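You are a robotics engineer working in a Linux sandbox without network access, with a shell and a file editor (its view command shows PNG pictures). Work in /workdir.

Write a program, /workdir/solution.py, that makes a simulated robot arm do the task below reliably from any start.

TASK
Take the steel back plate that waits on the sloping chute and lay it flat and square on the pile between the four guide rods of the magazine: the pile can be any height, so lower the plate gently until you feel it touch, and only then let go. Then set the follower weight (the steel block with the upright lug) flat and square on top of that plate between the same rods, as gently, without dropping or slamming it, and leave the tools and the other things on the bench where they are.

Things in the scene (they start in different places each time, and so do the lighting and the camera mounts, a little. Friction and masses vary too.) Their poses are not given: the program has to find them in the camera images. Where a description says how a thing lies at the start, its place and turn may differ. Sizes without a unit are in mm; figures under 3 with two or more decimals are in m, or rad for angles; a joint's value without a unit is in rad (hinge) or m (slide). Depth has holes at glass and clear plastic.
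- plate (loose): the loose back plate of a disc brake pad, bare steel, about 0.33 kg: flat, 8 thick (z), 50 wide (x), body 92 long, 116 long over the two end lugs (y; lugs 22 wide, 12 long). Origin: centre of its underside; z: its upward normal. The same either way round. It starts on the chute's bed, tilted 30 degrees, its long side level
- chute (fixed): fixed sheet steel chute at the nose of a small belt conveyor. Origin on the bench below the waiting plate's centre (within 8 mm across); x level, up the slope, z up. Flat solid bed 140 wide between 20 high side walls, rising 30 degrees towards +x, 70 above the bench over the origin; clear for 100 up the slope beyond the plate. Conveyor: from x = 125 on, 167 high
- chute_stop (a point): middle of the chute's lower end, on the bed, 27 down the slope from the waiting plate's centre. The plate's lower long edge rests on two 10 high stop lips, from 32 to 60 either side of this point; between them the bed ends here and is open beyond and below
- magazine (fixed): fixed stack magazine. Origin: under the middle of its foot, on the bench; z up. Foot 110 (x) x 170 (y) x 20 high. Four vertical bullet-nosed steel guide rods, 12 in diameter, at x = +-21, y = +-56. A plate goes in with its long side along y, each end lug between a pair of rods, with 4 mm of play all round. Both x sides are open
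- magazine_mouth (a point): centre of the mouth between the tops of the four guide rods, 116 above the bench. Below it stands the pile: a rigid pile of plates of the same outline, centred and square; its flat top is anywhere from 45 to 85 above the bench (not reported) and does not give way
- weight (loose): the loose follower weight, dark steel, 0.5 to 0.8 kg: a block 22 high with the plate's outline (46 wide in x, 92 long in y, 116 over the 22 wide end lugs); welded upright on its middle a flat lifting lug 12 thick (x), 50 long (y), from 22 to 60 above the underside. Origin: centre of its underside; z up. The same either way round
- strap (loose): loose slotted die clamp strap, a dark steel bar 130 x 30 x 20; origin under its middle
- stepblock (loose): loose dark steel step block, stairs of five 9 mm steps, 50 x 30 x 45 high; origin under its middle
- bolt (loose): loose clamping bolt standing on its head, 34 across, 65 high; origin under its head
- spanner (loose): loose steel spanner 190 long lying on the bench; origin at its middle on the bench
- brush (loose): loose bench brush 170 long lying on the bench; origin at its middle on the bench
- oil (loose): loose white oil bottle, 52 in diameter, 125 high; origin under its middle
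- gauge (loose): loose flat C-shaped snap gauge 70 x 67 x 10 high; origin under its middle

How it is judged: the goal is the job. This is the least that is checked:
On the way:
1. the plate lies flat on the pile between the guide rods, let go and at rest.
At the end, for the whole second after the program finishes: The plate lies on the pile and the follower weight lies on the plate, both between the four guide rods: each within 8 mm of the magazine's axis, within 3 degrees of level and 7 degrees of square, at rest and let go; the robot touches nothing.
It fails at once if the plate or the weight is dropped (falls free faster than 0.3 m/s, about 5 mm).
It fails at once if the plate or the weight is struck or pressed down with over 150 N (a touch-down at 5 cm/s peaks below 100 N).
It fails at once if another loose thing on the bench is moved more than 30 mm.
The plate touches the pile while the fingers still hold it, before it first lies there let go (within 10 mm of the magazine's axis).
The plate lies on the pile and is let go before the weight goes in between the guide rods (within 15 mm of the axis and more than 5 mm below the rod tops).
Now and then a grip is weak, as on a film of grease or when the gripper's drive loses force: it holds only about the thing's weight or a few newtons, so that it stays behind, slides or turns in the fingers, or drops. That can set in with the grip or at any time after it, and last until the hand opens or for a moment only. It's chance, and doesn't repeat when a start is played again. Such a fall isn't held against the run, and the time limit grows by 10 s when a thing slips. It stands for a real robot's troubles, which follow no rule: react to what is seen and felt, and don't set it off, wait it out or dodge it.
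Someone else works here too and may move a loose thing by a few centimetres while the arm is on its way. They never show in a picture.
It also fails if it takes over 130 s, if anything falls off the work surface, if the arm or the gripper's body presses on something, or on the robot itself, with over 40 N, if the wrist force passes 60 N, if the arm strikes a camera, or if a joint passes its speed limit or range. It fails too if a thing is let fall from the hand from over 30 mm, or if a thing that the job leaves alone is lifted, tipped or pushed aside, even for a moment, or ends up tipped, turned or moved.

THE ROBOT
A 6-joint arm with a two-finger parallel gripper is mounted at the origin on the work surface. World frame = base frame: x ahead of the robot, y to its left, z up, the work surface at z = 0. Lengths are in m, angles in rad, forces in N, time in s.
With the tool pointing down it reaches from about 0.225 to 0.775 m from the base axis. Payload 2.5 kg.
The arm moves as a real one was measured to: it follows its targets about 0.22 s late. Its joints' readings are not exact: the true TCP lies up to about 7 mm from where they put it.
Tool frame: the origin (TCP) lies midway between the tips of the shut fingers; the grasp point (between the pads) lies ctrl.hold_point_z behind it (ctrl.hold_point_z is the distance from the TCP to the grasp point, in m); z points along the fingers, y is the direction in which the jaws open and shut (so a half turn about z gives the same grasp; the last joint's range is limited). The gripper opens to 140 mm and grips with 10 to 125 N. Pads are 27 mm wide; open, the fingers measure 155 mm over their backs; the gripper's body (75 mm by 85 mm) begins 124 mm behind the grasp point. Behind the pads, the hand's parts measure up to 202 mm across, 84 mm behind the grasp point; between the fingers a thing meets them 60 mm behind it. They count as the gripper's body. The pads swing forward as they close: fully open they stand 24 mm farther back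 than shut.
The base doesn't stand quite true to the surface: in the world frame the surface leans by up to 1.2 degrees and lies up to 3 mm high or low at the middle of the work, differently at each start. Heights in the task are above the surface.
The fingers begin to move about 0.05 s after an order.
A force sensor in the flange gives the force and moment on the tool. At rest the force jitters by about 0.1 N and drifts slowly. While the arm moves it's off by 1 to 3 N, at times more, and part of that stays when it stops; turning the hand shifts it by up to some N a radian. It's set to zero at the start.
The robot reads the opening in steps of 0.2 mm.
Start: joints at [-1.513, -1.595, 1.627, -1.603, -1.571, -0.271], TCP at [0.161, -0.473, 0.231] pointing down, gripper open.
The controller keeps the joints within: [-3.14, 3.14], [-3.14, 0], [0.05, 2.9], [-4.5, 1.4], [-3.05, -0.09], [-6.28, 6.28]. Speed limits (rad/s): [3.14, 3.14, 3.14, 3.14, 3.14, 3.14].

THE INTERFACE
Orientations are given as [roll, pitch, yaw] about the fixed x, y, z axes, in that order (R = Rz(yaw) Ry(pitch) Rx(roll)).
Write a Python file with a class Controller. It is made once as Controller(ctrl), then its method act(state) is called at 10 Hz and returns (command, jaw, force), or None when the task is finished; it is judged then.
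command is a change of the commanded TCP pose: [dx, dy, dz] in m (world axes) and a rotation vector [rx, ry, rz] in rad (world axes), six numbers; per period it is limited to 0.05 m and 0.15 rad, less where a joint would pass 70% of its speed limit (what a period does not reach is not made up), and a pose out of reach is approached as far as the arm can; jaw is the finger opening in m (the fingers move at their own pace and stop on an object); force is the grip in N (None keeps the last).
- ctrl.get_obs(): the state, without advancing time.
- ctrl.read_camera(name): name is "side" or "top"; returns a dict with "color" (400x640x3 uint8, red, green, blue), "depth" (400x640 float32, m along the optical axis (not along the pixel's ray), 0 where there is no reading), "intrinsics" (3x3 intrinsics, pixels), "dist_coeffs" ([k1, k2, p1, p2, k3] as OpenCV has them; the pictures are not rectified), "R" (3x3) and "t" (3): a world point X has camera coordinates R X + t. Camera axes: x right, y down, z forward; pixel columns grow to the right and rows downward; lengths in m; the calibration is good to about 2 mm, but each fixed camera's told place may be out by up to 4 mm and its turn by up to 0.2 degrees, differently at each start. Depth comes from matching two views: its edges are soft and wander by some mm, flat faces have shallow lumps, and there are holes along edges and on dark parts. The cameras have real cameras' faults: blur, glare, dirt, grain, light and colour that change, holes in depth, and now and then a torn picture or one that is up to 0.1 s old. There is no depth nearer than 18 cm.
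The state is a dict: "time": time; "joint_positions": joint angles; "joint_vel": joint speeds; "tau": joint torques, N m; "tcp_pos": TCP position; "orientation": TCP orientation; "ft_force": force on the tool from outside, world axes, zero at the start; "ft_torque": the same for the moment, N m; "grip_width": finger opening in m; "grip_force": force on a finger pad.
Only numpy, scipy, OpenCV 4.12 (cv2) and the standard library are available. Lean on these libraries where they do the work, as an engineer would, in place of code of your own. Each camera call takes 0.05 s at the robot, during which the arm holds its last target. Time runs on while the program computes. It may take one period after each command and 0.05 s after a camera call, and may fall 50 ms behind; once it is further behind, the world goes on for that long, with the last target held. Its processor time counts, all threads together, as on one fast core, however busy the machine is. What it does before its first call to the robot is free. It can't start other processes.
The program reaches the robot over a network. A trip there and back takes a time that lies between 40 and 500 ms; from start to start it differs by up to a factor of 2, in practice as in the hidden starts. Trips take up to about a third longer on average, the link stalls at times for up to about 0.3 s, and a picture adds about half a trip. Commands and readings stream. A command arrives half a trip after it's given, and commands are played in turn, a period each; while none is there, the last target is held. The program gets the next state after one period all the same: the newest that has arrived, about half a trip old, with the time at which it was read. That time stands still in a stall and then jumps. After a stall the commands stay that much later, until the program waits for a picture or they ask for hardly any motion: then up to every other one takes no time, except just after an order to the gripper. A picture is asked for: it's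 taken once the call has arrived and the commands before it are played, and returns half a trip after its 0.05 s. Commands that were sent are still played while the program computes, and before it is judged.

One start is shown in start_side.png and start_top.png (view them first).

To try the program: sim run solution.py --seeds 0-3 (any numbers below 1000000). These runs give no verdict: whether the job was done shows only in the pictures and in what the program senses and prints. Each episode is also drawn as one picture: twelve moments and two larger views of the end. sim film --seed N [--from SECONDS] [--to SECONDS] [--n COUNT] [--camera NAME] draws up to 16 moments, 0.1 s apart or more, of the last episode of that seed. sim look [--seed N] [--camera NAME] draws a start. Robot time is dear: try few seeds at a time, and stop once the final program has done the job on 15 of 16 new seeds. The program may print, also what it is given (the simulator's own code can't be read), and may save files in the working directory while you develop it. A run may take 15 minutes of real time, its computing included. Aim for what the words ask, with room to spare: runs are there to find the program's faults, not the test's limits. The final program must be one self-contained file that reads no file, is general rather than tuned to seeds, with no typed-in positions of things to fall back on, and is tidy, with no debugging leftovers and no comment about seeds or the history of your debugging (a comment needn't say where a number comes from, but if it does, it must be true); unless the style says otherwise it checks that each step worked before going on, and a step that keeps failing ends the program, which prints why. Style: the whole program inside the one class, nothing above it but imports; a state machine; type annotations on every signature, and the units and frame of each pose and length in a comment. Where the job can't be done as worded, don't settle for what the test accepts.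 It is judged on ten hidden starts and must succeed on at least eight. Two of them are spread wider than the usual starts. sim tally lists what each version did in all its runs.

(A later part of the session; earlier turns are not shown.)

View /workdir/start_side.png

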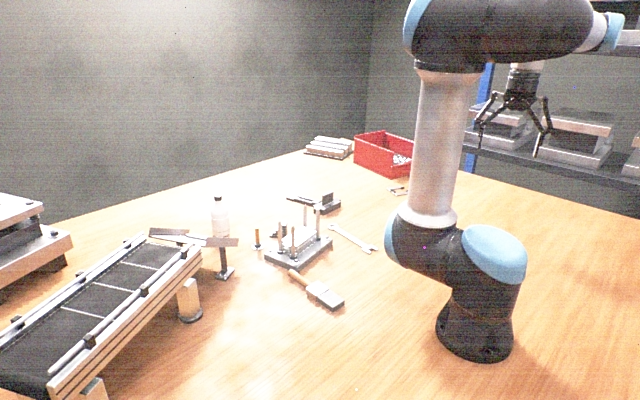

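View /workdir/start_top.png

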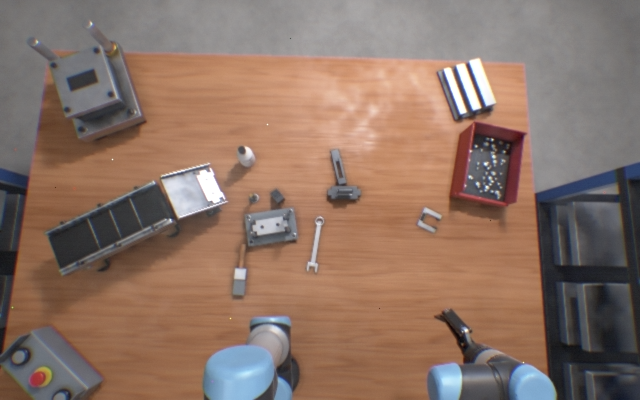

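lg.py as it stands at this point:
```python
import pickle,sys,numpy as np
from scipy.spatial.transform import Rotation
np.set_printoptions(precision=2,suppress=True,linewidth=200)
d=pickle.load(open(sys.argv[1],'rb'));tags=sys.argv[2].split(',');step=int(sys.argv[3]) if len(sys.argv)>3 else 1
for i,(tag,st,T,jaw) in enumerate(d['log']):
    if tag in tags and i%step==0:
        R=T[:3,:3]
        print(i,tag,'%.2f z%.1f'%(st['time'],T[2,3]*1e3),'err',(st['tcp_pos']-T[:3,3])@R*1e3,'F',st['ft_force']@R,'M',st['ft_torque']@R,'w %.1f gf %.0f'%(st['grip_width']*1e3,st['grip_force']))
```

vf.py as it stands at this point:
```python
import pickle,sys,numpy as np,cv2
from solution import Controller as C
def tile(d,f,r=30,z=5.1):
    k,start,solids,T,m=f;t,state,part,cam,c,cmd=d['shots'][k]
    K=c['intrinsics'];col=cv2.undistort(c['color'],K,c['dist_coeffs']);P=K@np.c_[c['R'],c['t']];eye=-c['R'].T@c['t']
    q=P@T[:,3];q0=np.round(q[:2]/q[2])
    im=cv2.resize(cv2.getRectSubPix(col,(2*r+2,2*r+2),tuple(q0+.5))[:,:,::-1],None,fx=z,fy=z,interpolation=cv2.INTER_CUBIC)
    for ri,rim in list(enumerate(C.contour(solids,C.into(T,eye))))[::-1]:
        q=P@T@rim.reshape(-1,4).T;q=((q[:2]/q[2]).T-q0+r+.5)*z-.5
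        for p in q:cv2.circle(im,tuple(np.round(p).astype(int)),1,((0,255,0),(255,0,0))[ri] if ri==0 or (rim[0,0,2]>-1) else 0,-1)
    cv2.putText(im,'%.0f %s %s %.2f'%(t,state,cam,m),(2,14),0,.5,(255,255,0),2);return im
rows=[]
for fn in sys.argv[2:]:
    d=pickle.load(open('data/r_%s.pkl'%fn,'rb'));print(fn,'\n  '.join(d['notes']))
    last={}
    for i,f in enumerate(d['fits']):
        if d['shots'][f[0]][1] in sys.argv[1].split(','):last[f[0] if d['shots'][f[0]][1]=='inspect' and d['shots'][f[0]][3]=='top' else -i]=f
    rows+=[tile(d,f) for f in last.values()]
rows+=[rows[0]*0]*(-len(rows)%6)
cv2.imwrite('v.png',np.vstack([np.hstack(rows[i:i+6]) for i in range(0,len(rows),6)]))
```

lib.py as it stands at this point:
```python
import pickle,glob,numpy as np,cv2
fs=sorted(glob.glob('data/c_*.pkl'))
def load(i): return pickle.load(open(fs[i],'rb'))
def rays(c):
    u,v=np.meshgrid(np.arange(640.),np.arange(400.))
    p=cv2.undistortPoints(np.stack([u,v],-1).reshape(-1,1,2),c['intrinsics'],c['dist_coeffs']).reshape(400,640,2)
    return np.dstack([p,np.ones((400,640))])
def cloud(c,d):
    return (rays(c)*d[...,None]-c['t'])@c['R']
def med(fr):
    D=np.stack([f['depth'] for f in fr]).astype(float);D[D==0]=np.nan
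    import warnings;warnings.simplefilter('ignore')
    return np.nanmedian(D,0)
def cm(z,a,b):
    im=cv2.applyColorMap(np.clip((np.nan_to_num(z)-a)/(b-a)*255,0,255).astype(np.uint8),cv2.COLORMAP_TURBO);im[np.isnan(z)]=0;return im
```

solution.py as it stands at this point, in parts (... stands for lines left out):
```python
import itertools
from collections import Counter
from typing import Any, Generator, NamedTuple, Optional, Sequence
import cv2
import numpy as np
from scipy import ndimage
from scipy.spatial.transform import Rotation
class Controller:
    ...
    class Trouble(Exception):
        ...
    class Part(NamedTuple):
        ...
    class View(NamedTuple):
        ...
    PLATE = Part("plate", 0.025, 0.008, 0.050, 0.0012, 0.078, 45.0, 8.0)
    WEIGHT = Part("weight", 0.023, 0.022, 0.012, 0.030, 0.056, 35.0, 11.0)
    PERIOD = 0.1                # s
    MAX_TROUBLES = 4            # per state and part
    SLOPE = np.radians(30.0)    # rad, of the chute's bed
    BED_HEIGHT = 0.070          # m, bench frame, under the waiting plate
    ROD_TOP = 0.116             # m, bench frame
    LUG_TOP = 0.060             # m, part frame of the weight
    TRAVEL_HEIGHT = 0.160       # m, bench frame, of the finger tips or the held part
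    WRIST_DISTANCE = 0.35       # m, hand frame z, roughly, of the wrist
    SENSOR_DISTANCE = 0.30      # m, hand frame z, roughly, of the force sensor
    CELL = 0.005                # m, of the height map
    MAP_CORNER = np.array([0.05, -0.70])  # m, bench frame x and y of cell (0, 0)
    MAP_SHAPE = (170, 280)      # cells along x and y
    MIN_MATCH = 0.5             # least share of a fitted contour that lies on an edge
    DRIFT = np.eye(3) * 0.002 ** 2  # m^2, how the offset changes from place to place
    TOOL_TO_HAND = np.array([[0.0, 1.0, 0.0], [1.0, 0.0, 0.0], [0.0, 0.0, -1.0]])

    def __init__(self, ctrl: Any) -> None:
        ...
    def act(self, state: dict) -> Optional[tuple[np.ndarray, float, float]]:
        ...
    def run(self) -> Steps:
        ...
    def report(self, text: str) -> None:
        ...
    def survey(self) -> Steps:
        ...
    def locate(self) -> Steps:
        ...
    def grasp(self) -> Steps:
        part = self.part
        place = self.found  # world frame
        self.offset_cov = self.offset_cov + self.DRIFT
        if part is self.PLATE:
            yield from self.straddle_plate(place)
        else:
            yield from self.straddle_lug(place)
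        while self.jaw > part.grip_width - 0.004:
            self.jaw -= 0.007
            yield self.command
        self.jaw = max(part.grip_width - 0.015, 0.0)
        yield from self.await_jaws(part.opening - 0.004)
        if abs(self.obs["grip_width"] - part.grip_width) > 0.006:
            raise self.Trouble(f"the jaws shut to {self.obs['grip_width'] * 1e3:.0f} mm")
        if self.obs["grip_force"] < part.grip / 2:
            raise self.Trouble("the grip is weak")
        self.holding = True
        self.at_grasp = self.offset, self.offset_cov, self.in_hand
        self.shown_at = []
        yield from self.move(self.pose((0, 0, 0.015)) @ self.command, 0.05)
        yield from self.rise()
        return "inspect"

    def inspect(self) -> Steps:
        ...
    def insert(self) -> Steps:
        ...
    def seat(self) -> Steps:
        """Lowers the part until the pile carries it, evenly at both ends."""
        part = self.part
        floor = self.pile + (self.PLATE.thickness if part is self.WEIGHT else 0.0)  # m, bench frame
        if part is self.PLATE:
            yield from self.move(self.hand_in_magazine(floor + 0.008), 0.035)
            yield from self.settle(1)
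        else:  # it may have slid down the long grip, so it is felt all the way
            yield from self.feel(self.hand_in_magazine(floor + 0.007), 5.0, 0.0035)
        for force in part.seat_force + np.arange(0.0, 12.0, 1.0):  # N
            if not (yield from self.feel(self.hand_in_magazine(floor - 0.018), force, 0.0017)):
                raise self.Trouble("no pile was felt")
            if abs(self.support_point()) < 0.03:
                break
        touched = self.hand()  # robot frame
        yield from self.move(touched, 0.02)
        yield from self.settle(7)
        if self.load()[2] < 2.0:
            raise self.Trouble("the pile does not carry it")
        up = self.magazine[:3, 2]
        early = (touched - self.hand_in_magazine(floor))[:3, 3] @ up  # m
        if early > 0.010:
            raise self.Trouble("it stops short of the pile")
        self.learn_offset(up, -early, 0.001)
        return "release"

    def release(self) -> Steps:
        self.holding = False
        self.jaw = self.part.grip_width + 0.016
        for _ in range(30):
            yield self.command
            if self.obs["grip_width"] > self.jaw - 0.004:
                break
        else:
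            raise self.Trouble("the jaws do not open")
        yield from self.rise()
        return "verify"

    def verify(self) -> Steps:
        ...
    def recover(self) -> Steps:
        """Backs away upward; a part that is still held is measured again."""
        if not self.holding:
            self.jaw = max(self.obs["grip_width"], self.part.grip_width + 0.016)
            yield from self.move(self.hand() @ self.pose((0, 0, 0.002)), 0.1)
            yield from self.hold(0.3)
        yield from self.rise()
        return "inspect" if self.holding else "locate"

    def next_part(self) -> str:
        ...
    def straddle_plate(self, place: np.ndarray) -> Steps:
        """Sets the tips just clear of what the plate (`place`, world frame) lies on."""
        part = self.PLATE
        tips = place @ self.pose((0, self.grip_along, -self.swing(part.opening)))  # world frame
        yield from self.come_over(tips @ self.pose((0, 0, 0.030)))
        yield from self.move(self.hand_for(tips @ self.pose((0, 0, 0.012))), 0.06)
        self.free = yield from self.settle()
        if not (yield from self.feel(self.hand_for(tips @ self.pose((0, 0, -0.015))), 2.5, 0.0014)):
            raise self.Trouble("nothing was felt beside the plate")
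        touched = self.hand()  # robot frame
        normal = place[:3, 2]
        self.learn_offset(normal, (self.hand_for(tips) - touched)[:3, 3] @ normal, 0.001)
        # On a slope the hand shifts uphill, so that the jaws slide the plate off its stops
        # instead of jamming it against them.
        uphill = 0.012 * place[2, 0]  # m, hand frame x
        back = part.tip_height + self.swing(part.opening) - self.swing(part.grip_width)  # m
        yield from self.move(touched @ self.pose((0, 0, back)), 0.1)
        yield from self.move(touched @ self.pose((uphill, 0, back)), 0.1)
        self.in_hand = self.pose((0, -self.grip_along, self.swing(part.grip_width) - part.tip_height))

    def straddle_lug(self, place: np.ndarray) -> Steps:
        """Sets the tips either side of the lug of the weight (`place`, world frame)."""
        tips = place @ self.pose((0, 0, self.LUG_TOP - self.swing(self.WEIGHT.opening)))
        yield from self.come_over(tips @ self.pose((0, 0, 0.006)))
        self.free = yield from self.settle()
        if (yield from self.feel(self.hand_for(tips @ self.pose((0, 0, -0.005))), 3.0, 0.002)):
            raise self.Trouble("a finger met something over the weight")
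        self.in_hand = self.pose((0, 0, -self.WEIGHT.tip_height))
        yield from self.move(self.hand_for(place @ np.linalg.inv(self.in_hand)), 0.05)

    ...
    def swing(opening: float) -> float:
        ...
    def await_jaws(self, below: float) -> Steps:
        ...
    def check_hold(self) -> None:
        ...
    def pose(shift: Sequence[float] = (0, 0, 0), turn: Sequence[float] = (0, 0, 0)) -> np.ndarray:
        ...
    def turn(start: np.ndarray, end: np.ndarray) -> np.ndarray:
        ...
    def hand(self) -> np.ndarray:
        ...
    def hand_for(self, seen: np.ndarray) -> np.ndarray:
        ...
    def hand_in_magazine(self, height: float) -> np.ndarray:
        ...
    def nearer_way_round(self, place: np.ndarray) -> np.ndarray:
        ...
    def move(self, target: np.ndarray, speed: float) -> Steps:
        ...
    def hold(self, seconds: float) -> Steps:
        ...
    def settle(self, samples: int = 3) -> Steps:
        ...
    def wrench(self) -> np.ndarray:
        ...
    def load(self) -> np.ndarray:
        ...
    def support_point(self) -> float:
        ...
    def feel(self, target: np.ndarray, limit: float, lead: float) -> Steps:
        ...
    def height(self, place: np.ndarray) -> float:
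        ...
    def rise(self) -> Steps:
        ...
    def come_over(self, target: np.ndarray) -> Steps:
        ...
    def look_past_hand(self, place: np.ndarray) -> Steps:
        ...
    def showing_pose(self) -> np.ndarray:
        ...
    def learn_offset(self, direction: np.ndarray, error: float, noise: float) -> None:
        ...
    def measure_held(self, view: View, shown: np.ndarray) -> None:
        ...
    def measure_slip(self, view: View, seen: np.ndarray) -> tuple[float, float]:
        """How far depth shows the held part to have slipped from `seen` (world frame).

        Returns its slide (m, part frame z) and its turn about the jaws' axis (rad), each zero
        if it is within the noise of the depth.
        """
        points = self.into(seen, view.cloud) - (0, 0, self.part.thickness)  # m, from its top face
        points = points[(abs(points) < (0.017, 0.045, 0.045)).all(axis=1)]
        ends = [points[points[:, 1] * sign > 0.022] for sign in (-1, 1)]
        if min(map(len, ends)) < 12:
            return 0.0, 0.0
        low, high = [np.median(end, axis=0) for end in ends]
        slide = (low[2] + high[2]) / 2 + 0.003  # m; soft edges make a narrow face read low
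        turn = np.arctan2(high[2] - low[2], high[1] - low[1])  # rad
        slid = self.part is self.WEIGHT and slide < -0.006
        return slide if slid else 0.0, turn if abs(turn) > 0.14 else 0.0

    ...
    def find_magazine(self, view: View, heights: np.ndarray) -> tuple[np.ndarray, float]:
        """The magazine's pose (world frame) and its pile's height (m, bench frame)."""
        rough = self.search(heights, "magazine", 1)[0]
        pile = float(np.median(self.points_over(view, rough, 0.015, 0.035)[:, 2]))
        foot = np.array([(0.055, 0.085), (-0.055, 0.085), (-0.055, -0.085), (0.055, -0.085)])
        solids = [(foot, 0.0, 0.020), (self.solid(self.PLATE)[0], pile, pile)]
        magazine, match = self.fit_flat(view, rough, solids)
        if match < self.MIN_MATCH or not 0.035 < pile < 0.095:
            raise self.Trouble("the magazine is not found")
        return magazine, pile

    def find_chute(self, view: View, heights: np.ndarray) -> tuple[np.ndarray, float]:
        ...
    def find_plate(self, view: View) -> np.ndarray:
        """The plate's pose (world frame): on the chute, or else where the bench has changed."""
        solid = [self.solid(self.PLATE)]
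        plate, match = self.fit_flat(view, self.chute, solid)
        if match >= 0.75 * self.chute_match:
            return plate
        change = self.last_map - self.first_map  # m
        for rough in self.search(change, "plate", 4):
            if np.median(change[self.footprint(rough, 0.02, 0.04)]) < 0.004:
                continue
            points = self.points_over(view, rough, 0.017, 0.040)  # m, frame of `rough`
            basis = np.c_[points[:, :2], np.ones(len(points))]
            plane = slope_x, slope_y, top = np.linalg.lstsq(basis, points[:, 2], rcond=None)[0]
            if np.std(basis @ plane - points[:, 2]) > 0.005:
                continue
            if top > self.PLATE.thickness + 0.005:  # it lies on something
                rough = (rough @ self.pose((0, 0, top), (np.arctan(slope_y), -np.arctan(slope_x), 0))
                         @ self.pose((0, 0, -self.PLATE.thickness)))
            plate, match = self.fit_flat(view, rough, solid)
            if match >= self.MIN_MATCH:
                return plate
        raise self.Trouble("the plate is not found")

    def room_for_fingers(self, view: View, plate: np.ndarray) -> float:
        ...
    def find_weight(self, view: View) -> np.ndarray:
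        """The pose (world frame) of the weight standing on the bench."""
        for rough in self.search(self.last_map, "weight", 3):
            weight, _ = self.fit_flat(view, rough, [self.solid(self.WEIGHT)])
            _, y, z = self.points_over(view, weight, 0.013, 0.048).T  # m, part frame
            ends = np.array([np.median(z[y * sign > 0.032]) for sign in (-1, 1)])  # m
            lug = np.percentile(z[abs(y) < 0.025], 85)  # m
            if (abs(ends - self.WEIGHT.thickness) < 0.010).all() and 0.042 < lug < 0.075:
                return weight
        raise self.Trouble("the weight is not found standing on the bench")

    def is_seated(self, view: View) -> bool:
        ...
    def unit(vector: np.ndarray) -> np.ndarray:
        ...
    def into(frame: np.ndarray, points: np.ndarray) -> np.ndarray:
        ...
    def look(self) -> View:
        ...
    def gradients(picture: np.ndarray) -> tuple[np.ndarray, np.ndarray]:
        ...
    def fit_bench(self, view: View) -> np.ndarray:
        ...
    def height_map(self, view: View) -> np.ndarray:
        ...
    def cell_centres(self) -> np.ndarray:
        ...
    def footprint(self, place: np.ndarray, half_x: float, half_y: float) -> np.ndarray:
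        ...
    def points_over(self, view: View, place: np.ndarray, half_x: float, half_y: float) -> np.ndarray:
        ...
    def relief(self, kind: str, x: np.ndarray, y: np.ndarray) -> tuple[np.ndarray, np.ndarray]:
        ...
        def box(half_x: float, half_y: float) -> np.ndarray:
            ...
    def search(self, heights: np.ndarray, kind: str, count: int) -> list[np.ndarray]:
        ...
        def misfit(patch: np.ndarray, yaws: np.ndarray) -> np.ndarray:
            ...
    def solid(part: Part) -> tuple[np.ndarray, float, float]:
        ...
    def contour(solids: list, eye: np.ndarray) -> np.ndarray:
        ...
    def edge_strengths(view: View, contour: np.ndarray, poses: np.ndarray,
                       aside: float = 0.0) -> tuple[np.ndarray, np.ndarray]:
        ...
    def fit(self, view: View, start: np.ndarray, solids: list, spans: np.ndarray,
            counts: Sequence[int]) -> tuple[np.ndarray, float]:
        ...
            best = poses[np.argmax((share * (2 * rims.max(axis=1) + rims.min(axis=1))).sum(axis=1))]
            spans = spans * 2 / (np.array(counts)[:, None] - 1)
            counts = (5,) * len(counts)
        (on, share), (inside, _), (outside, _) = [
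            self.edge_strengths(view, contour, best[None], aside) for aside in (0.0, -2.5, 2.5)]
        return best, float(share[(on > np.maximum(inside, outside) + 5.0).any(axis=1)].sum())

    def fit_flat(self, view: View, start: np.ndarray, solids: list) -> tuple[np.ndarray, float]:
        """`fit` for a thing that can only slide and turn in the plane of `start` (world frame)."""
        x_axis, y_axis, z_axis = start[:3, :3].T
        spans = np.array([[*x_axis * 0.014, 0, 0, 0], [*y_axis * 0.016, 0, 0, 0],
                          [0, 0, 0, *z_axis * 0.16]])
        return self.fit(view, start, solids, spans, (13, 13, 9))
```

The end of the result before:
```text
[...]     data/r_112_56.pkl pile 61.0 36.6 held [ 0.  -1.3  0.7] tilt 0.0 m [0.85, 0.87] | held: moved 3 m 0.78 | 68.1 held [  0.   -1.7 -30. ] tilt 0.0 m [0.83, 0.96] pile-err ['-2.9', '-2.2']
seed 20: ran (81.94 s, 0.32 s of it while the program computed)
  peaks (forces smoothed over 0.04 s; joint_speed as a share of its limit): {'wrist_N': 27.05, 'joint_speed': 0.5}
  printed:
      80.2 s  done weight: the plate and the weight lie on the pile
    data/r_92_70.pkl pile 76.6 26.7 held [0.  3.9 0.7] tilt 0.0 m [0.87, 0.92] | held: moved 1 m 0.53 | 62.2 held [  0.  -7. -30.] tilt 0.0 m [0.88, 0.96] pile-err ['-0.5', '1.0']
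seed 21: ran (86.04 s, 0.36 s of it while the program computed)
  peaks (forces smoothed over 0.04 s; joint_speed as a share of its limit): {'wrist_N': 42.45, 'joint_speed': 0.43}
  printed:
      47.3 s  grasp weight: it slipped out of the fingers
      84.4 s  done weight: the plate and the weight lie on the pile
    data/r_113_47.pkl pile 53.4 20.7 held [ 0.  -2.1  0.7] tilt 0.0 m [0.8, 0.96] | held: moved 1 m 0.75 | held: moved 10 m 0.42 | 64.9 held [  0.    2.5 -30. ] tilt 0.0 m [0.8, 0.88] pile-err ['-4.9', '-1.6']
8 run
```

```bash
cd /workdir; cat > pk.py <<'E'
import pickle,glob,sys,numpy as np
for fn in sorted(glob.glob('data/r_*')):
    d=pickle.load(open(fn,'rb'));o={}
    L=d['log'];F=np.array([l[1]['ft_force'] for l in L])
    for i,l in enumerate(L):
        if i>15:o[l[0]]=max(o.get(l[0],0),np.linalg.norm(F[i]-F[i-15]))
    print(fn[7:-4],{k:round(v) for k,v in o.items() if k[:4] in('gras','inse','seat')},[n for n in d['notes'] if len(n.split())==2][1:9:1] if len(sys.argv)>1 else '')
E
python3 pk.py; python3 lg.py data/r_113_47.pkl graspw,recoverw | awk '$3>44.5&&$3<49'; python3 lg.py data/r_113_47.pkl graspw 2 | awk '$3>58&&$3<62'; python3 vf.py locate 136_41 113_47 92_70 125_58 >/dev/null; ls -t pics | head -8
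```

View /workdir/v.png

```text
109_60 {'graspp': 16, 'insertp': 3, 'seatp': 15, 'graspw': 17, 'insertw': 3, 'seatw': 20} 
111_61 {'graspp': 23, 'insertp': 3, 'seatp': 17, 'graspw': 8, 'insertw': 3, 'seatw': 21} 
112_56 {'graspp': 22, 'insertp': 2, 'seatp': 17, 'graspw': 10, 'insertw': 3, 'seatw': 22} 
113_47 {'graspp': 43, 'insertp': 4, 'seatp': 16, 'graspw': 11, 'insertw': 3, 'seatw': 22} 
125_58 {'graspp': 21, 'insertp': 3, 'seatp': 15, 'graspw': 21, 'insertw': 3, 'seatw': 13} 
136_41 {'graspp': 30, 'insertp': 4, 'seatp': 15, 'graspw': 12, 'insertw': 3, 'seatw': 21} 
92_70 {'graspp': 26, 'insertp': 4, 'seatp': 20, 'graspw': 10, 'insertw': 7, 'seatw': 21} 
98_64 {'graspp': 38, 'insertp': 4, 'seatp': 19, 'graspw': 10, 'insertw': 4, 'seatw': 22} 
408 graspw 44.51 z38.2 err [-0.03  0.03 19.77] F [-0.11 -0.33  0.42] M [ 0.01  0.07 -0.01] w 55.9 gf 0
409 graspw 44.61 z38.2 err [-0.03  0.03 16.98] F [-0.48 -0.42  0.39] M [ 0.01  0.06 -0.01] w 55.9 gf 0
410 graspw 44.71 z38.2 err [-0.02  0.02 13.47] F [-0.63 -0.19  0.04] M [ 0.01  0.06 -0.01] w 55.9 gf 0
411 graspw 44.81 z38.2 err [-0.02  0.01  9.69] F [-0.1 -0.7  0.5] M [ 0.    0.06 -0.  ] w 55.9 gf 0
412 graspw 44.91 z38.2 err [ 0.   -0.    6.11] F [ 0.04 -0.46  0.19] M [ 0.01  0.06 -0.02] w 55.9 gf 0
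413 graspw 45.01 z38.2 err [ 0.02 -0.03  3.24] F [ 0.09 -0.31  0.26] M [-0.01  0.07  0.  ] w 55.9 gf 0
414 graspw 45.11 z38.2 err [ 0.03 -0.04  1.45] F [ 0.23 -0.33  0.11] M [0.01 0.06 0.01] w 48.9 gf 0
415 graspw 45.21 z38.2 err [ 0.03 -0.03  0.6 ] F [ 0.28  0.28 -0.  ] M [-0.    0.07 -0.  ] w 42.0 gf 0
416 graspw 45.31 z38.2 err [ 0.01 -0.01  0.25] F [0.01 0.38 0.21] M [-0.    0.07  0.01] w 35.0 gf 0
417 graspw 45.41 z38.2 err [ 0.01 -0.02  0.1 ] F [0.04 0.03 0.15] M [0.   0.06 0.01] w 28.0 gf 0
418 graspw 45.51 z38.2 err [ 0.01 -0.01  0.04] F [ 0.04  0.01 -0.02] M [ 0.    0.06 -0.  ] w 21.0 gf 0
419 graspw 45.61 z38.2 err [ 0.   -0.01  0.02] F [ 0.16 -0.09  0.11] M [0.01 0.07 0.01] w 14.0 gf 0
420 graspw 45.71 z38.2 err [-0.17  0.08  0.19] F [-0.81 -0.02  1.67] M [0.02 0.29 0.01] w 10.5 gf 35
421 graspw 45.81 z38.2 err [-0.17  0.08  0.18] F [-1.08  0.05  0.89] M [0.07 0.45 0.01] w 10.5 gf 35
422 graspw 45.91 z39.3 err [-0.2   0.08 -0.93] F [-0.65 -0.05  1.19] M [0.03 0.36 0.01] w 10.5 gf 35
423 graspw 46.01 z42.0 err [-0.24  0.09 -3.71] F [-0.87  0.13  1.22] M [0.03 0.36 0.02] w 10.5 gf 35
424 graspw 46.11 z45.7 err [-0.31  0.12 -7.32] F [-0.84 -0.04  1.35] M [0.04 0.37 0.01] w 10.5 gf 35
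425 graspw 46.21 z49.3 err [ -0.37   0.14 -10.93] F [-1.12 -0.19  1.1 ] M [0.02 0.36 0.01] w 10.5 gf 35
426 graspw 46.31 z52.0 err [ -0.42   0.15 -13.7 ] F [-0.98 -0.11  1.32] M [0.03 0.36 0.01] w 10.5 gf 35
427 graspw 46.41 z53.2 err [ -0.37   0.11 -14.77] F [-1.1   0.52 -1.99] M [0.23 0.44 0.  ] w 10.5 gf 35
428 graspw 46.51 z55.6 err [ -0.23  -0.06 -16.55] F [-0.88 -0.31 -2.37] M [0.06 0.47 0.01] w 10.5 gf 34
429 graspw 46.61 z62.2 err [ -0.2   -0.11 -21.36] F [-0.99 -0.78 -2.81] M [0.03 0.45 0.01] w 10.5 gf 34
430 graspw 46.71 z72.4 err [ -0.17  -0.11 -28.74] F [-0.85 -0.23 -2.41] M [0.03 0.45 0.01] w 10.3 gf 34
431 graspw 46.81 z85.3 err [ -0.15  -0.1  -38.49] F [-0.82 -0.08 -2.34] M [0.02 0.46 0.01] w 10.1 gf 34
432 graspw 46.91 z100.2 err [ -0.12  -0.09 -50.55] F [-1.24 -0.36 -2.81] M [0.03 0.44 0.01] w 10.1 gf 34
433 graspw 47.01 z116.2 err [ -0.07  -0.12 -64.41] F [-0.74 -0.29 -2.56] M [0.05 0.44 0.03] w 9.9 gf 34
434 graspw 47.11 z132.6 err [ -0.01  -0.18 -78.05] F [-1.56 -0.42 -2.61] M [0.05 0.4  0.  ] w 9.8 gf 34
435 graspw 47.21 z148.6 err [  0.    -0.21 -88.99] F [-2.34 -0.45 -2.33] M [ 0.02  0.4  -0.  ] w 9.4 gf 34
436 recoverw 47.31 z147.3 err [ -0.09   0.01 -79.4 ] F [-0.46  0.06 -0.79] M [0.06 0.06 0.  ] w 0.7 gf 0
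437 recoverw 47.41 z143.6 err [ -0.06   0.07 -64.91] F [-0.19  0.49 -1.04] M [0.02 0.04 0.  ] w 0.0 gf 0
438 recoverw 47.51 z138.0 err [ -0.14   0.16 -46.16] F [-0.09  0.1  -0.22] M [ 0.03  0.04 -0.  ] w 0.0 gf 0
439 recoverw 47.61 z130.9 err [ -0.21   0.25 -24.29] F [-0.19  0.09 -0.07] M [0.03 0.05 0.01] w 0.0 gf 0
440 recoverw 47.71 z122.7 err [-0.27  0.32 -0.45] F [-0.68 -0.83 -0.09] M [ 0.04  0.04 -0.01] w 0.0 gf 0
441 recoverw 47.81 z113.8 err [-0.37  0.45 21.95] F [-0.02 -0.28  0.5 ] M [0.02 0.05 0.  ] w 20.2 gf 0
442 recoverw 47.91 z104.7 err [-0.25  0.31 37.28] F [-0.41  0.12  0.95] M [ 0.01  0.04 -0.01] w 28.0 gf 0
443 recoverw 48.01 z95.9 err [-0.13  0.19 46.7 ] F [ 0.25 -0.67  0.28] M [0.02 0.05 0.01] w 28.0 gf 0
444 recoverw 48.11 z87.7 err [ 0.    0.08 51.78] F [ 0.13 -0.25  0.02] M [0.02 0.05 0.  ] w 28.0 gf 0
445 recoverw 48.21 z80.6 err [-0.01  0.11 53.54] F [-0.31 -0.5  -0.11] M [0.01 0.05 0.  ] w 28.0 gf 0
446 recoverw 48.31 z74.9 err [-0.02  0.09 52.13] F [-0.01  0.25  0.53] M [-0.02  0.07 -0.  ] w 28.0 gf 0
447 recoverw 48.41 z71.2 err [-0.04  0.09 47.75] F [-0.19 -0.01  0.42] M [ 0.    0.05 -0.01] w 28.0 gf 0
448 recoverw 48.51 z69.9 err [-0.05  0.1  40.48] F [-0.67 -0.35  0.24] M [ 0.    0.07 -0.01] w 28.0 gf 0
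449 recoverw 48.61 z69.9 err [-0.05  0.09 31.8 ] F [-0.18 -0.13  0.07] M [-0.    0.07  0.01] w 28.0 gf 0
450 recoverw 48.71 z69.9 err [-0.04  0.07 23.48] F [-0.97  0.57 -0.17] M [ 0.    0.06 -0.03] w 28.0 gf 0
451 recoverw 48.81 z69.9 err [-0.03  0.04 15.95] F [ 0.23 -0.39  0.24] M [0.01 0.06 0.  ] w 28.0 gf 0
452 recoverw 48.91 z73.2 err [-0.    0.02  6.37] F [-0.72 -0.15  0.2 ] M [-0.    0.07  0.01] w 28.0 gf 0
538 graspw 58.10 z60.8 err [ 0.   -0.    1.15] F [-0.43 -0.07  0.17] M [-0.01  0.06 -0.01] w 55.9 gf 0
540 graspw 58.30 z57.3 err [ 0.01 -0.01  4.05] F [-0.3   0.08  0.32] M [-0.02  0.07 -0.  ] w 55.9 gf 0
542 graspw 58.50 z49.6 err [ 0.01 -0.   11.34] F [-0.35  0.16  0.53] M [-0.03  0.06 -0.01] w 55.9 gf 0
544 graspw 58.70 z41.8 err [-0.    0.   18.81] F [-0.08  0.09  0.83] M [-0.03  0.07 -0.  ] w 55.9 gf 0
546 graspw 58.90 z38.3 err [-0.04  0.02 19.77] F [-0.04 -0.33  0.69] M [-0.02  0.07 -0.01] w 55.9 gf 0
548 graspw 59.10 z38.3 err [-0.03  0.02 13.48] F [-0.73  0.12  0.14] M [-0.02  0.03 -0.02] w 55.9 gf 0
550 graspw 59.30 z38.3 err [ 0.01 -0.01  6.1 ] F [-0.22 -0.03  0.33] M [-0.01  0.06 -0.02] w 55.9 gf 0
552 graspw 59.50 z38.3 err [ 0.04 -0.03  1.45] F [-0.22 -0.39  0.38] M [-0.01  0.07 -0.  ] w 48.9 gf 0
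554 graspw 59.70 z38.3 err [-0.09  0.02  0.35] F [ 0.31 -0.3  -0.1 ] M [-0.03  0.03  0.01] w 35.0 gf 0
556 graspw 59.90 z38.3 err [-0.08  0.02  0.12] F [ 0.1  -0.29  0.17] M [-0.03  0.03 -0.01] w 21.0 gf 0
558 graspw 60.10 z38.3 err [-0.15  0.1   0.2 ] F [-0.13  0.04  2.73] M [-0.01  0.15 -0.03] w 10.5 gf 36
560 graspw 60.30 z39.5 err [-0.17  0.1  -0.91] F [-0.24  0.28  2.26] M [-0.01  0.18 -0.03] w 10.5 gf 35
562 graspw 60.50 z45.8 err [-0.28  0.1  -7.3 ] F [-0.1   0.07  2.02] M [ 0.01  0.18 -0.04] w 10.5 gf 35
564 graspw 60.70 z52.2 err [ -0.39   0.11 -13.68] F [-0.49  0.15  2.11] M [-0.01  0.18 -0.02] w 10.5 gf 35
566 graspw 60.90 z55.7 err [  0.12  -0.23 -16.85] F [ 0.01 -0.4  -7.14] M [-0.07  0.02 -0.01] w 10.5 gf 35
568 graspw 61.10 z72.6 err [  0.32  -0.32 -29.27] F [-0.05 -0.21 -7.85] M [0.01 0.07 0.  ] w 10.5 gf 35
570 graspw 61.30 z100.4 err [  0.36  -0.29 -51.08] F [-0.85  0.2  -7.06] M [-0.01  0.07 -0.02] w 10.5 gf 35
572 graspw 61.50 z132.8 err [  0.5   -0.36 -78.6 ] F [-0.04  0.09 -8.16] M [ 0.    0.08 -0.01] w 10.5 gf 35
574 graspw 61.70 z163.7 err [  0.46  -0.32 -96.35] F [ 0.02 -0.62 -8.39] M [0.02 0.07 0.01] w 10.5 gf 35
576 graspw 61.90 z186.8 err [  0.24  -0.17 -95.48] F [-0.3  -0.21 -7.72] M [ 0.01  0.07 -0.01] w 10.5 gf 35
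film_47_21.png
film_47_20.png
film_47_19.png
film_47_18.png
film_47_17.png
film_47_16.png
film_47_15.png
film_47_11.png
```

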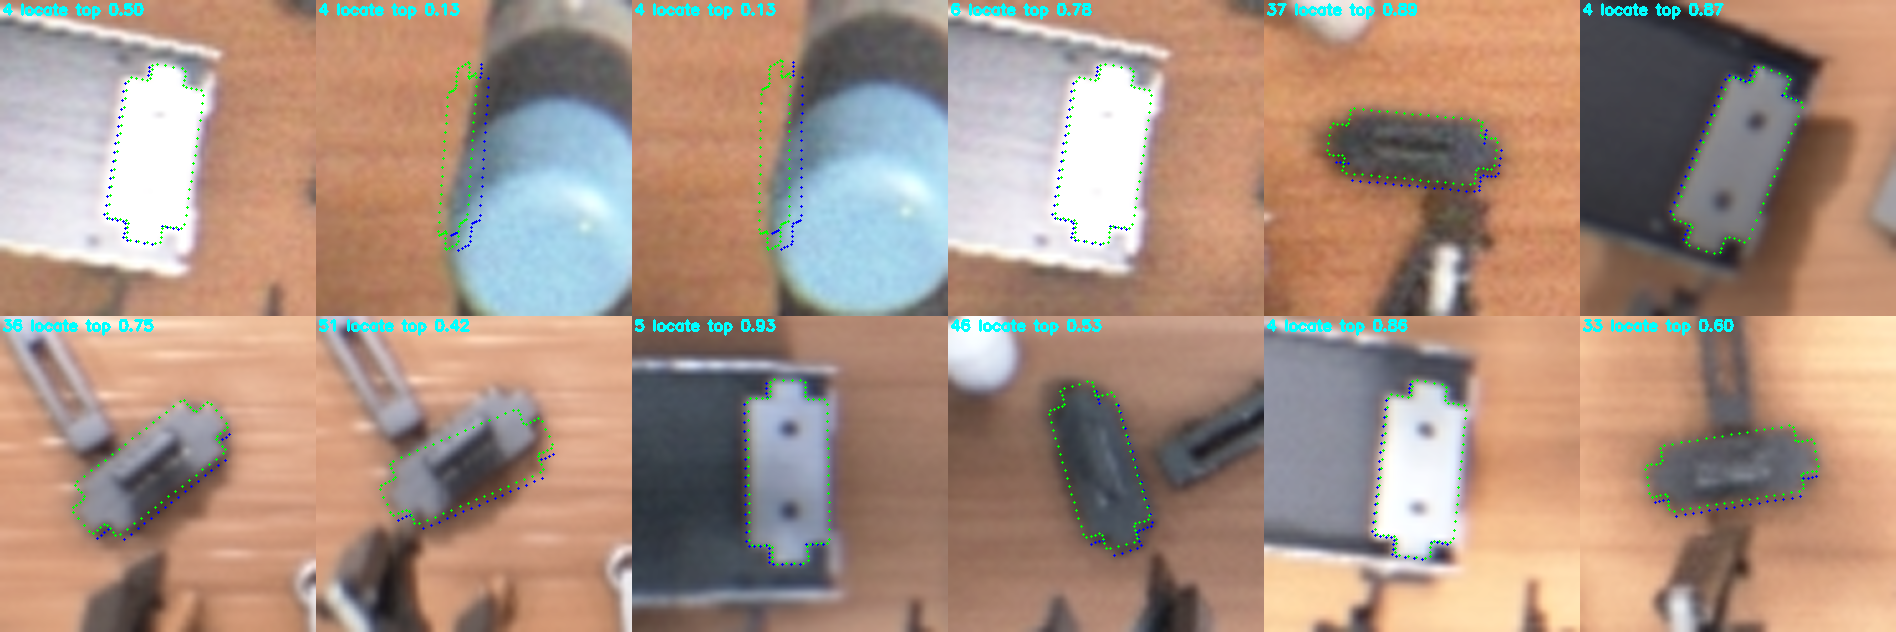

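```bash
cd /workdir; for f in 113_47 98_64; do python3 lg.py data/r_$f.pkl graspp | tail -46 | head -26; echo; done; sim tally | tail -4
```

```text
106 graspp 12.54 z74.1 err [ 0.  -0.   1.4] F [-2.12 -0.72  0.5 ] M [ 0.03 -0.95 -0.03] w 78.0 gf 0
107 graspp 12.64 z73.9 err [ 0.  -0.   1.4] F [-2.1  -0.99  0.35] M [ 0.03 -0.96 -0.03] w 78.0 gf 0
108 graspp 12.74 z73.7 err [ 0.  -0.   1.4] F [-2.01 -1.08  0.38] M [ 0.03 -0.94 -0.02] w 78.0 gf 0
109 graspp 12.84 z73.5 err [ 0.  -0.   1.4] F [-1.78 -1.04  0.64] M [ 0.04 -0.94 -0.02] w 78.0 gf 0
110 graspp 12.94 z73.3 err [ 0.   -0.01  1.4 ] F [-2.19 -1.23  0.88] M [ 0.04 -0.95 -0.01] w 78.0 gf 0
111 graspp 13.04 z73.1 err [ 0.   -0.01  1.4 ] F [-1.99 -1.28  0.66] M [ 0.03 -0.95 -0.01] w 78.0 gf 0
112 graspp 13.14 z73.0 err [-0.   -0.01  1.4 ] F [-1.88 -0.93  0.53] M [ 0.04 -0.95 -0.02] w 78.0 gf 0
113 graspp 13.24 z72.8 err [-0.  -0.   1.4] F [-1.73 -1.06  0.65] M [ 0.03 -0.93 -0.01] w 78.0 gf 0
114 graspp 13.34 z72.6 err [ 0.   -0.01  1.4 ] F [-1.8  -1.16  0.3 ] M [ 0.04 -0.95 -0.02] w 78.0 gf 0
115 graspp 13.44 z72.4 err [ 0.  -0.   1.4] F [-1.99 -1.23  0.22] M [ 0.04 -0.95 -0.01] w 78.0 gf 0
116 graspp 13.54 z72.2 err [ 0.  -0.   1.4] F [-1.82 -0.77  0.48] M [ 0.03 -0.94 -0.02] w 78.0 gf 0
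117 graspp 13.64 z72.0 err [-0.   -0.01  1.4 ] F [-1.85 -0.71  0.7 ] M [ 0.03 -0.95 -0.04] w 78.0 gf 0
118 graspp 13.74 z71.9 err [ 0.  -0.   1.4] F [-1.84 -0.88  0.4 ] M [ 0.03 -0.94 -0.04] w 78.0 gf 0
119 graspp 13.84 z71.7 err [ 0.  -0.   1.4] F [-1.57 -0.94  0.38] M [ 0.02 -0.95 -0.03] w 78.0 gf 0
120 graspp 13.94 z71.5 err [ 0.   -0.01  1.4 ] F [-1.82 -0.59  0.57] M [ 0.03 -0.93 -0.02] w 78.0 gf 0
121 graspp 14.04 z71.3 err [ 0.   -0.01  1.4 ] F [-1.61 -0.66  0.25] M [ 0.02 -0.93 -0.02] w 78.0 gf 0
122 graspp 14.14 z71.1 err [ 0.  -0.   1.4] F [-1.61 -0.56  1.12] M [-0.01 -0.93 -0.02] w 78.0 gf 0
123 graspp 14.24 z73.9 err [-0.03  0.02 -1.94] F [-1.04 -3.74  8.36] M [-1.02 -0.91  0.11] w 78.0 gf 4
124 graspp 14.34 z76.8 err [-0.05  0.05 -5.23] F [ 0.13 -7.2  15.84] M [-2.14 -0.94  0.24] w 78.0 gf 8
125 graspp 14.44 z78.2 err [ 2.83  0.09 -5.3 ] F [  1.29 -10.96  23.4 ] M [-3.33 -0.96  0.38] w 78.0 gf 11
126 graspp 14.54 z79.6 err [ 5.71  0.15 -5.37] F [  2.25 -14.81  31.57] M [-4.58 -0.99  0.54] w 78.0 gf 16
127 graspp 14.64 z79.6 err [ 5.65  0.19 -5.44] F [  3.17 -18.47  39.6 ] M [-5.84 -1.03  0.69] w 78.0 gf 20
128 graspp 14.74 z79.6 err [ 5.8   0.12 -5.21] F [ 1.61 -9.37 17.44] M [-2.8  -1.33  0.33] w 78.0 gf 9
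129 graspp 14.84 z79.6 err [ 5.9  -0.03 -4.04] F [-2.13 -1.18  0.27] M [ 0.03 -0.96 -0.02] w 78.0 gf 0
130 graspp 14.94 z79.6 err [ 5.44  0.01 -2.09] F [-1.67 -1.28  0.3 ] M [ 0.05 -0.97 -0.01] w 78.0 gf 0
131 graspp 15.04 z79.6 err [ 3.83  0.03 -0.92] F [-1.47 -1.04  0.18] M [ 0.05 -0.97 -0.01] w 78.0 gf 0

138 graspp 15.72 z62.7 err [ 0.  -0.   1.4] F [0.96 1.8  0.4 ] M [-0.02 -0.92 -0.02] w 78.0 gf 0
139 graspp 15.82 z62.5 err [ 0.   -0.01  1.4 ] F [1.08 1.56 0.54] M [ 0.01 -0.91 -0.02] w 78.0 gf 0
140 graspp 15.93 z62.3 err [ 0.01 -0.01  1.4 ] F [1.13 1.65 0.18] M [-0.01 -0.93 -0.02] w 78.0 gf 0
141 graspp 16.03 z62.1 err [-0.   -0.01  1.4 ] F [1.21 1.47 0.32] M [-0.01 -0.92 -0.02] w 78.0 gf 0
142 graspp 16.13 z61.9 err [ 0.01 -0.01  1.4 ] F [1.28 1.62 0.3 ] M [-0.   -0.92 -0.02] w 78.0 gf 0
143 graspp 16.23 z61.7 err [ 0.01 -0.01  1.4 ] F [1.37 1.75 0.12] M [-0.   -0.92 -0.03] w 78.0 gf 0
144 graspp 16.33 z61.6 err [-0.   -0.01  1.4 ] F [1.06 1.87 0.27] M [-0.01 -0.93 -0.02] w 78.0 gf 0
145 graspp 16.43 z61.4 err [ 0.   -0.01  1.4 ] F [1.18 1.61 0.18] M [ 0.   -0.92 -0.03] w 78.0 gf 0
146 graspp 16.52 z61.2 err [ 0.   -0.01  1.4 ] F [1.25 1.74 0.25] M [-0.   -0.92 -0.04] w 78.0 gf 0
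147 graspp 16.63 z61.0 err [ 0.01 -0.01  1.4 ] F [1.17 1.59 0.04] M [-0.01 -0.92 -0.03] w 78.0 gf 0
148 graspp 16.73 z60.9 err [ 0.  -0.   1.4] F [1.43 1.33 0.15] M [-0.02 -0.92 -0.02] w 78.0 gf 0
149 graspp 16.83 z60.7 err [ 0.01 -0.01  1.4 ] F [1.34 1.46 0.12] M [-0.01 -0.92 -0.03] w 78.0 gf 0
150 graspp 16.93 z60.5 err [ 0.01 -0.01  1.4 ] F [1.33 1.43 0.17] M [-0.02 -0.92 -0.02] w 78.0 gf 0
151 graspp 17.03 z60.3 err [ 0.   -0.01  1.4 ] F [1.59 1.43 0.11] M [-0.   -0.92 -0.03] w 78.0 gf 0
152 graspp 17.13 z60.1 err [ 0.   -0.01  1.4 ] F [1.62 1.61 0.03] M [-0.   -0.91 -0.03] w 78.0 gf 0
153 graspp 17.23 z59.9 err [ 0.   -0.01  1.4 ] F [1.81 1.38 0.3 ] M [-0.02 -0.91 -0.03] w 78.0 gf 0
154 graspp 17.33 z59.8 err [ 0.   -0.01  1.4 ] F [1.97 1.39 0.69] M [-0.04 -0.9  -0.02] w 78.0 gf 0
155 graspp 17.43 z62.6 err [-0.04  0.01 -1.93] F [ 3.66 -1.28  7.48] M [-0.83 -1.22  0.07] w 78.0 gf 4
156 graspp 17.52 z65.4 err [-0.07  0.03 -5.23] F [ 5.5  -3.29 13.97] M [-1.65 -1.57  0.16] w 78.0 gf 7
157 graspp 17.62 z66.9 err [ 2.83  0.05 -5.3 ] F [ 7.23 -5.84 20.35] M [-2.45 -1.92  0.25] w 78.0 gf 10
158 graspp 17.73 z68.3 err [ 5.72  0.09 -5.37] F [ 9.46 -8.53 27.75] M [-3.36 -2.31  0.37] w 78.0 gf 14
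159 graspp 17.83 z68.3 err [ 5.65  0.13 -5.44] F [ 11.17 -11.07  34.61] M [-4.2  -2.67  0.47] w 78.0 gf 17
160 graspp 17.93 z68.3 err [ 5.82  0.11 -5.25] F [ 7.73 -5.91 18.63] M [-2.43 -2.28  0.26] w 78.0 gf 9
161 graspp 18.03 z68.3 err [ 5.99 -0.01 -4.04] F [ 1.83  1.94 -0.44] M [-0.01 -0.93 -0.02] w 78.0 gf 0
162 graspp 18.12 z68.3 err [ 5.61  0.   -2.23] F [ 2.02  1.3  -0.58] M [-0.02 -0.95 -0.03] w 78.0 gf 0
163 graspp 18.23 z68.3 err [ 3.9   0.03 -0.92] F [ 2.11  1.41 -0.7 ] M [-0.01 -0.92 -0.03] w 78.0 gf 0

version 7, dev.py: 6 runs, on seeds 1-2,4-7; peak wrist force 30 N, highest fall 5 mm, largest shift of a thing to be left alone 0 mm
version 8, dev.py: 8 runs, on seeds 7-14; peak wrist force 48 N, highest fall 0 mm, largest shift of a thing to be left alone 0 mm
version 9, dev.py: 8 runs, on seeds 11,15-21; peak wrist force 42 N, highest fall 0 mm, largest shift of a thing to be left alone 0 mm
The program as it stands hasn't run.
```

```bash
cd /workdir; python3 - <<'E'
exec(open('ed.py').read())
rep("        if not self.holding:\n            self.jaw = max(","        yield from self.rise()",'''        yield from self.move(self.pose((0, 0, 0.004)) @ self.command, 0.1)
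        if not self.holding:
            self.jaw = max(self.obs["grip_width"], self.part.grip_width + 0.016)
            yield from self.hold(0.3)
''')
sub("        yield from self.move(self.hand_for(tips @ self.pose((0, 0, 0.012))), 0.06)\n","""        normal = place[:3, 2]
        margin = 0.002 + 1.9 * np.sqrt(normal @ self.offset_cov @ normal)  # m
        yield from self.move(self.hand_for(tips @ self.pose((0, 0, margin))), 0.06)
""")
sub("        normal = place[:3, 2]\n        self.learn","        self.learn")
sub("2.5, 0.0014)","2.5, 0.0011)")
sub("3.0, 0.002)","3.0, 0.0018)")
sub("        floor = self.pile + (self.PLATE.thickness if part is self.WEIGHT else 0.0)  # m, bench frame\n        if part is self.PLATE:\n            yield from self.move(self.hand_in_magazine(floor + 0.008), 0.035)",
"        floor = self.pile + self.NARROW_FACE  # m, bench frame\n        if part is self.PLATE:\n            yield from self.move(self.hand_in_magazine(floor + 0.008), 0.035)")
sub("so it is felt all the way\n","so it is felt all the way\n            floor += self.PLATE.thickness\n")
sub("/ 2 + 0.003  # m; soft edges make a narrow face read low","/ 2 + self.NARROW_FACE  # m")
sub("    CELL = 0.005 ","    NARROW_FACE = 0.003         # m, by which depth's soft edges make a narrow face read low\n    CELL = 0.005 ")
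sub('''        plate, match = self.fit_flat(view, self.chute, solid)
        if match >= 0.75 * self.chute_match:
            return plate
''','''        waiting, waiting_match = self.fit_flat(view, self.chute, solid)
        if waiting_match >= 0.75 * self.chute_match:
            return waiting
''')
sub('''        raise self.Trouble("the plate is not found")''','''        if waiting_match >= 0.5 * self.chute_match:
            return waiting
        raise self.Trouble("the plate is not found")''')
sub("if np.std(basis @ plane - points[:, 2]) > 0.005:","if np.std(basis @ plane - points[:, 2]) > 0.005 or np.hypot(slope_x, slope_y) > 0.8:")
sub("weight, _ = self.fit_flat(view, rough, [self.solid(self.WEIGHT)])","weight, _ = self.fit_flat(view, rough, [self.solid(self.WEIGHT)], 0.006, 0.08)")
rep("    def fit_flat(","        x_axis, y_axis, z_axis = start",'''    def fit_flat(self, view: View, start: np.ndarray, solids: list, shift: float = 0.015,
                 turn: float = 0.16) -> tuple[np.ndarray, float]:
        """`fit` within `shift` (m) and `turn` (rad) in the plane of `start` (world frame)."""
''')
sub("[*x_axis * 0.014, 0, 0, 0], [*y_axis * 0.016, 0, 0, 0]","[*x_axis * shift, 0, 0, 0], [*y_axis * shift, 0, 0, 0]")
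sub("*z_axis * 0.16]","*z_axis * turn]")
sub("self.fit_flat(view, rough, solids)","self.fit_flat(view, rough, solids, 0.010, 0.10)")
sub('''        tips = place @ self.pose((0, 0, self.LUG_TOP''','''        # The jaws drag the weight to their middle, so they stand off to its emptier side.
        left, right = [self.last_map[self.footprint(place @ self.pose((x, 0, 0)), 0.01, 0.06)].mean()
                       for x in (-0.045, 0.045)]  # m
        place = place @ self.pose((0.003 * np.sign(left - right), 0, 0))
        tips = place @ self.pose((0, 0, self.LUG_TOP''')
save()
E
cat > off5.py <<'E'
import pickle,glob,numpy as np,cv2
from solution import *
from lib import cm
np.set_printoptions(precision=1,suppress=True,linewidth=200)
ims=[]
for fn in sorted(glob.glob('data/r_*')+glob.glob('old/r_*')):
    d=pickle.load(open(fn,'rb'));o=[];sh=[s for s in d['shots'] if s[3]=='top']
    class F:
        def read_camera(s,n):return x[4]
    c=Controller(F());c.bench=d['bench'];c.magazine=d['M'];W=[]
    for x in sh:
        if x[1]=='survey' or (x[1]=='locate' and x[2]=='weight'):
            v=c.look();c.last_map=c.height_map(v)
            try:w=c.find_weight(v);r=c.search(c.last_map,'weight',1)[0];W.append(w);o.append(np.r_[c.into(W[0],w[:3,3])[:2]*1e3,(np.degrees(c.turn(W[0],w)[2])+90)%180-90])
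            except c.Trouble:o.append('fail')
    print(fn,*o[1:])
    a,b=[cv2.cvtColor(s[4]['color'],cv2.COLOR_RGB2GRAY)[120:290,150:470] for s in(sh[0],sh[-1])];ims.append(np.dstack([a,a,b]))
ims+=[ims[0]*0]*(-len(ims)%6)
cv2.imwrite('v.png',np.vstack([np.hstack(ims[i:i+6]) for i in range(0,len(ims),6)]))
E
python3 off5.py
```

View /workdir/v.png

```text
data/r_109_60.pkl [0. 0. 0.] [-0.  -0.2 -0.3]
data/r_111_61.pkl [0.1 0.1 0.3] [0.2 0.2 0.3]
data/r_112_56.pkl [0.1 0.  0. ] [0.1 0.4 0. ]
data/r_113_47.pkl [ 0.  -0.  -0.1] [ 0.3 -0.4 -0.3] [ -5.4  -3.4 -14.3]
data/r_125_58.pkl [-0.2 -0.2 -0.4] [ 1.1 -0.1  0.6]
data/r_136_41.pkl [ 0.1 -0.2  0.3] [-0.1 -1.3  2.7]
data/r_92_70.pkl [-0.2 -1.1 -0.1] [-0.1  0.1 -1.9]
data/r_98_64.pkl [ 0.2 -0.3  0.3] [ 0.  -0.1 -0.2]
old/r_100_79.pkl [-0.2 -0.2  0.1] [-0.4 -0.3 -0.3]
old/r_102_22.pkl [ 0.2 -0.1  0. ] [ 0.2 -0.1  0. ]
old/r_104_44.pkl [-0.8 -0.1  0.8] [ 0.2 -0.4 -0. ]
old/r_105_47.pkl [-0.8  1.1  2.3] [-0.9  0.6  1.7]
old/r_110_-12.pkl [-0.2  0.1  0. ] [0.1 0.4 0.1] [0.  0.1 0. ]
old/r_112_6.pkl [ 0.2 -0.  -0.2] [0.3 0.2 0.1]
old/r_112_61.pkl [-0.5 -0.1  0.1] [-1.   1.   1.9]
old/r_113_25.pkl [ 0.1 -0.1 -0.2] [ 0.1 -0.  -0.3]
old/r_116_11.pkl [-0.1  0.  -0.1] [-0.1  0.4  0.1]
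old/r_119_-8.pkl [-0.1 -0.4 -0.1] [-0.2 -0.8  2.5]
old/r_123_-14.pkl [-0.3 -0.2  0. ] [ 0.1 -0.1  0. ]
old/r_130_42.pkl [ 0.  -0.1  0. ] [ 1.2 -0.3  9. ]
old/r_131_19.pkl [-0.4 -0.2  0.4] [ 0.  -0.1  1.4]
old/r_138_23.pkl [ 0.1 -0.1 -0.6] [-0.1 -0.4 -0.1]
old/r_98_64.pkl [ 0.2  0.  -0.2]
```

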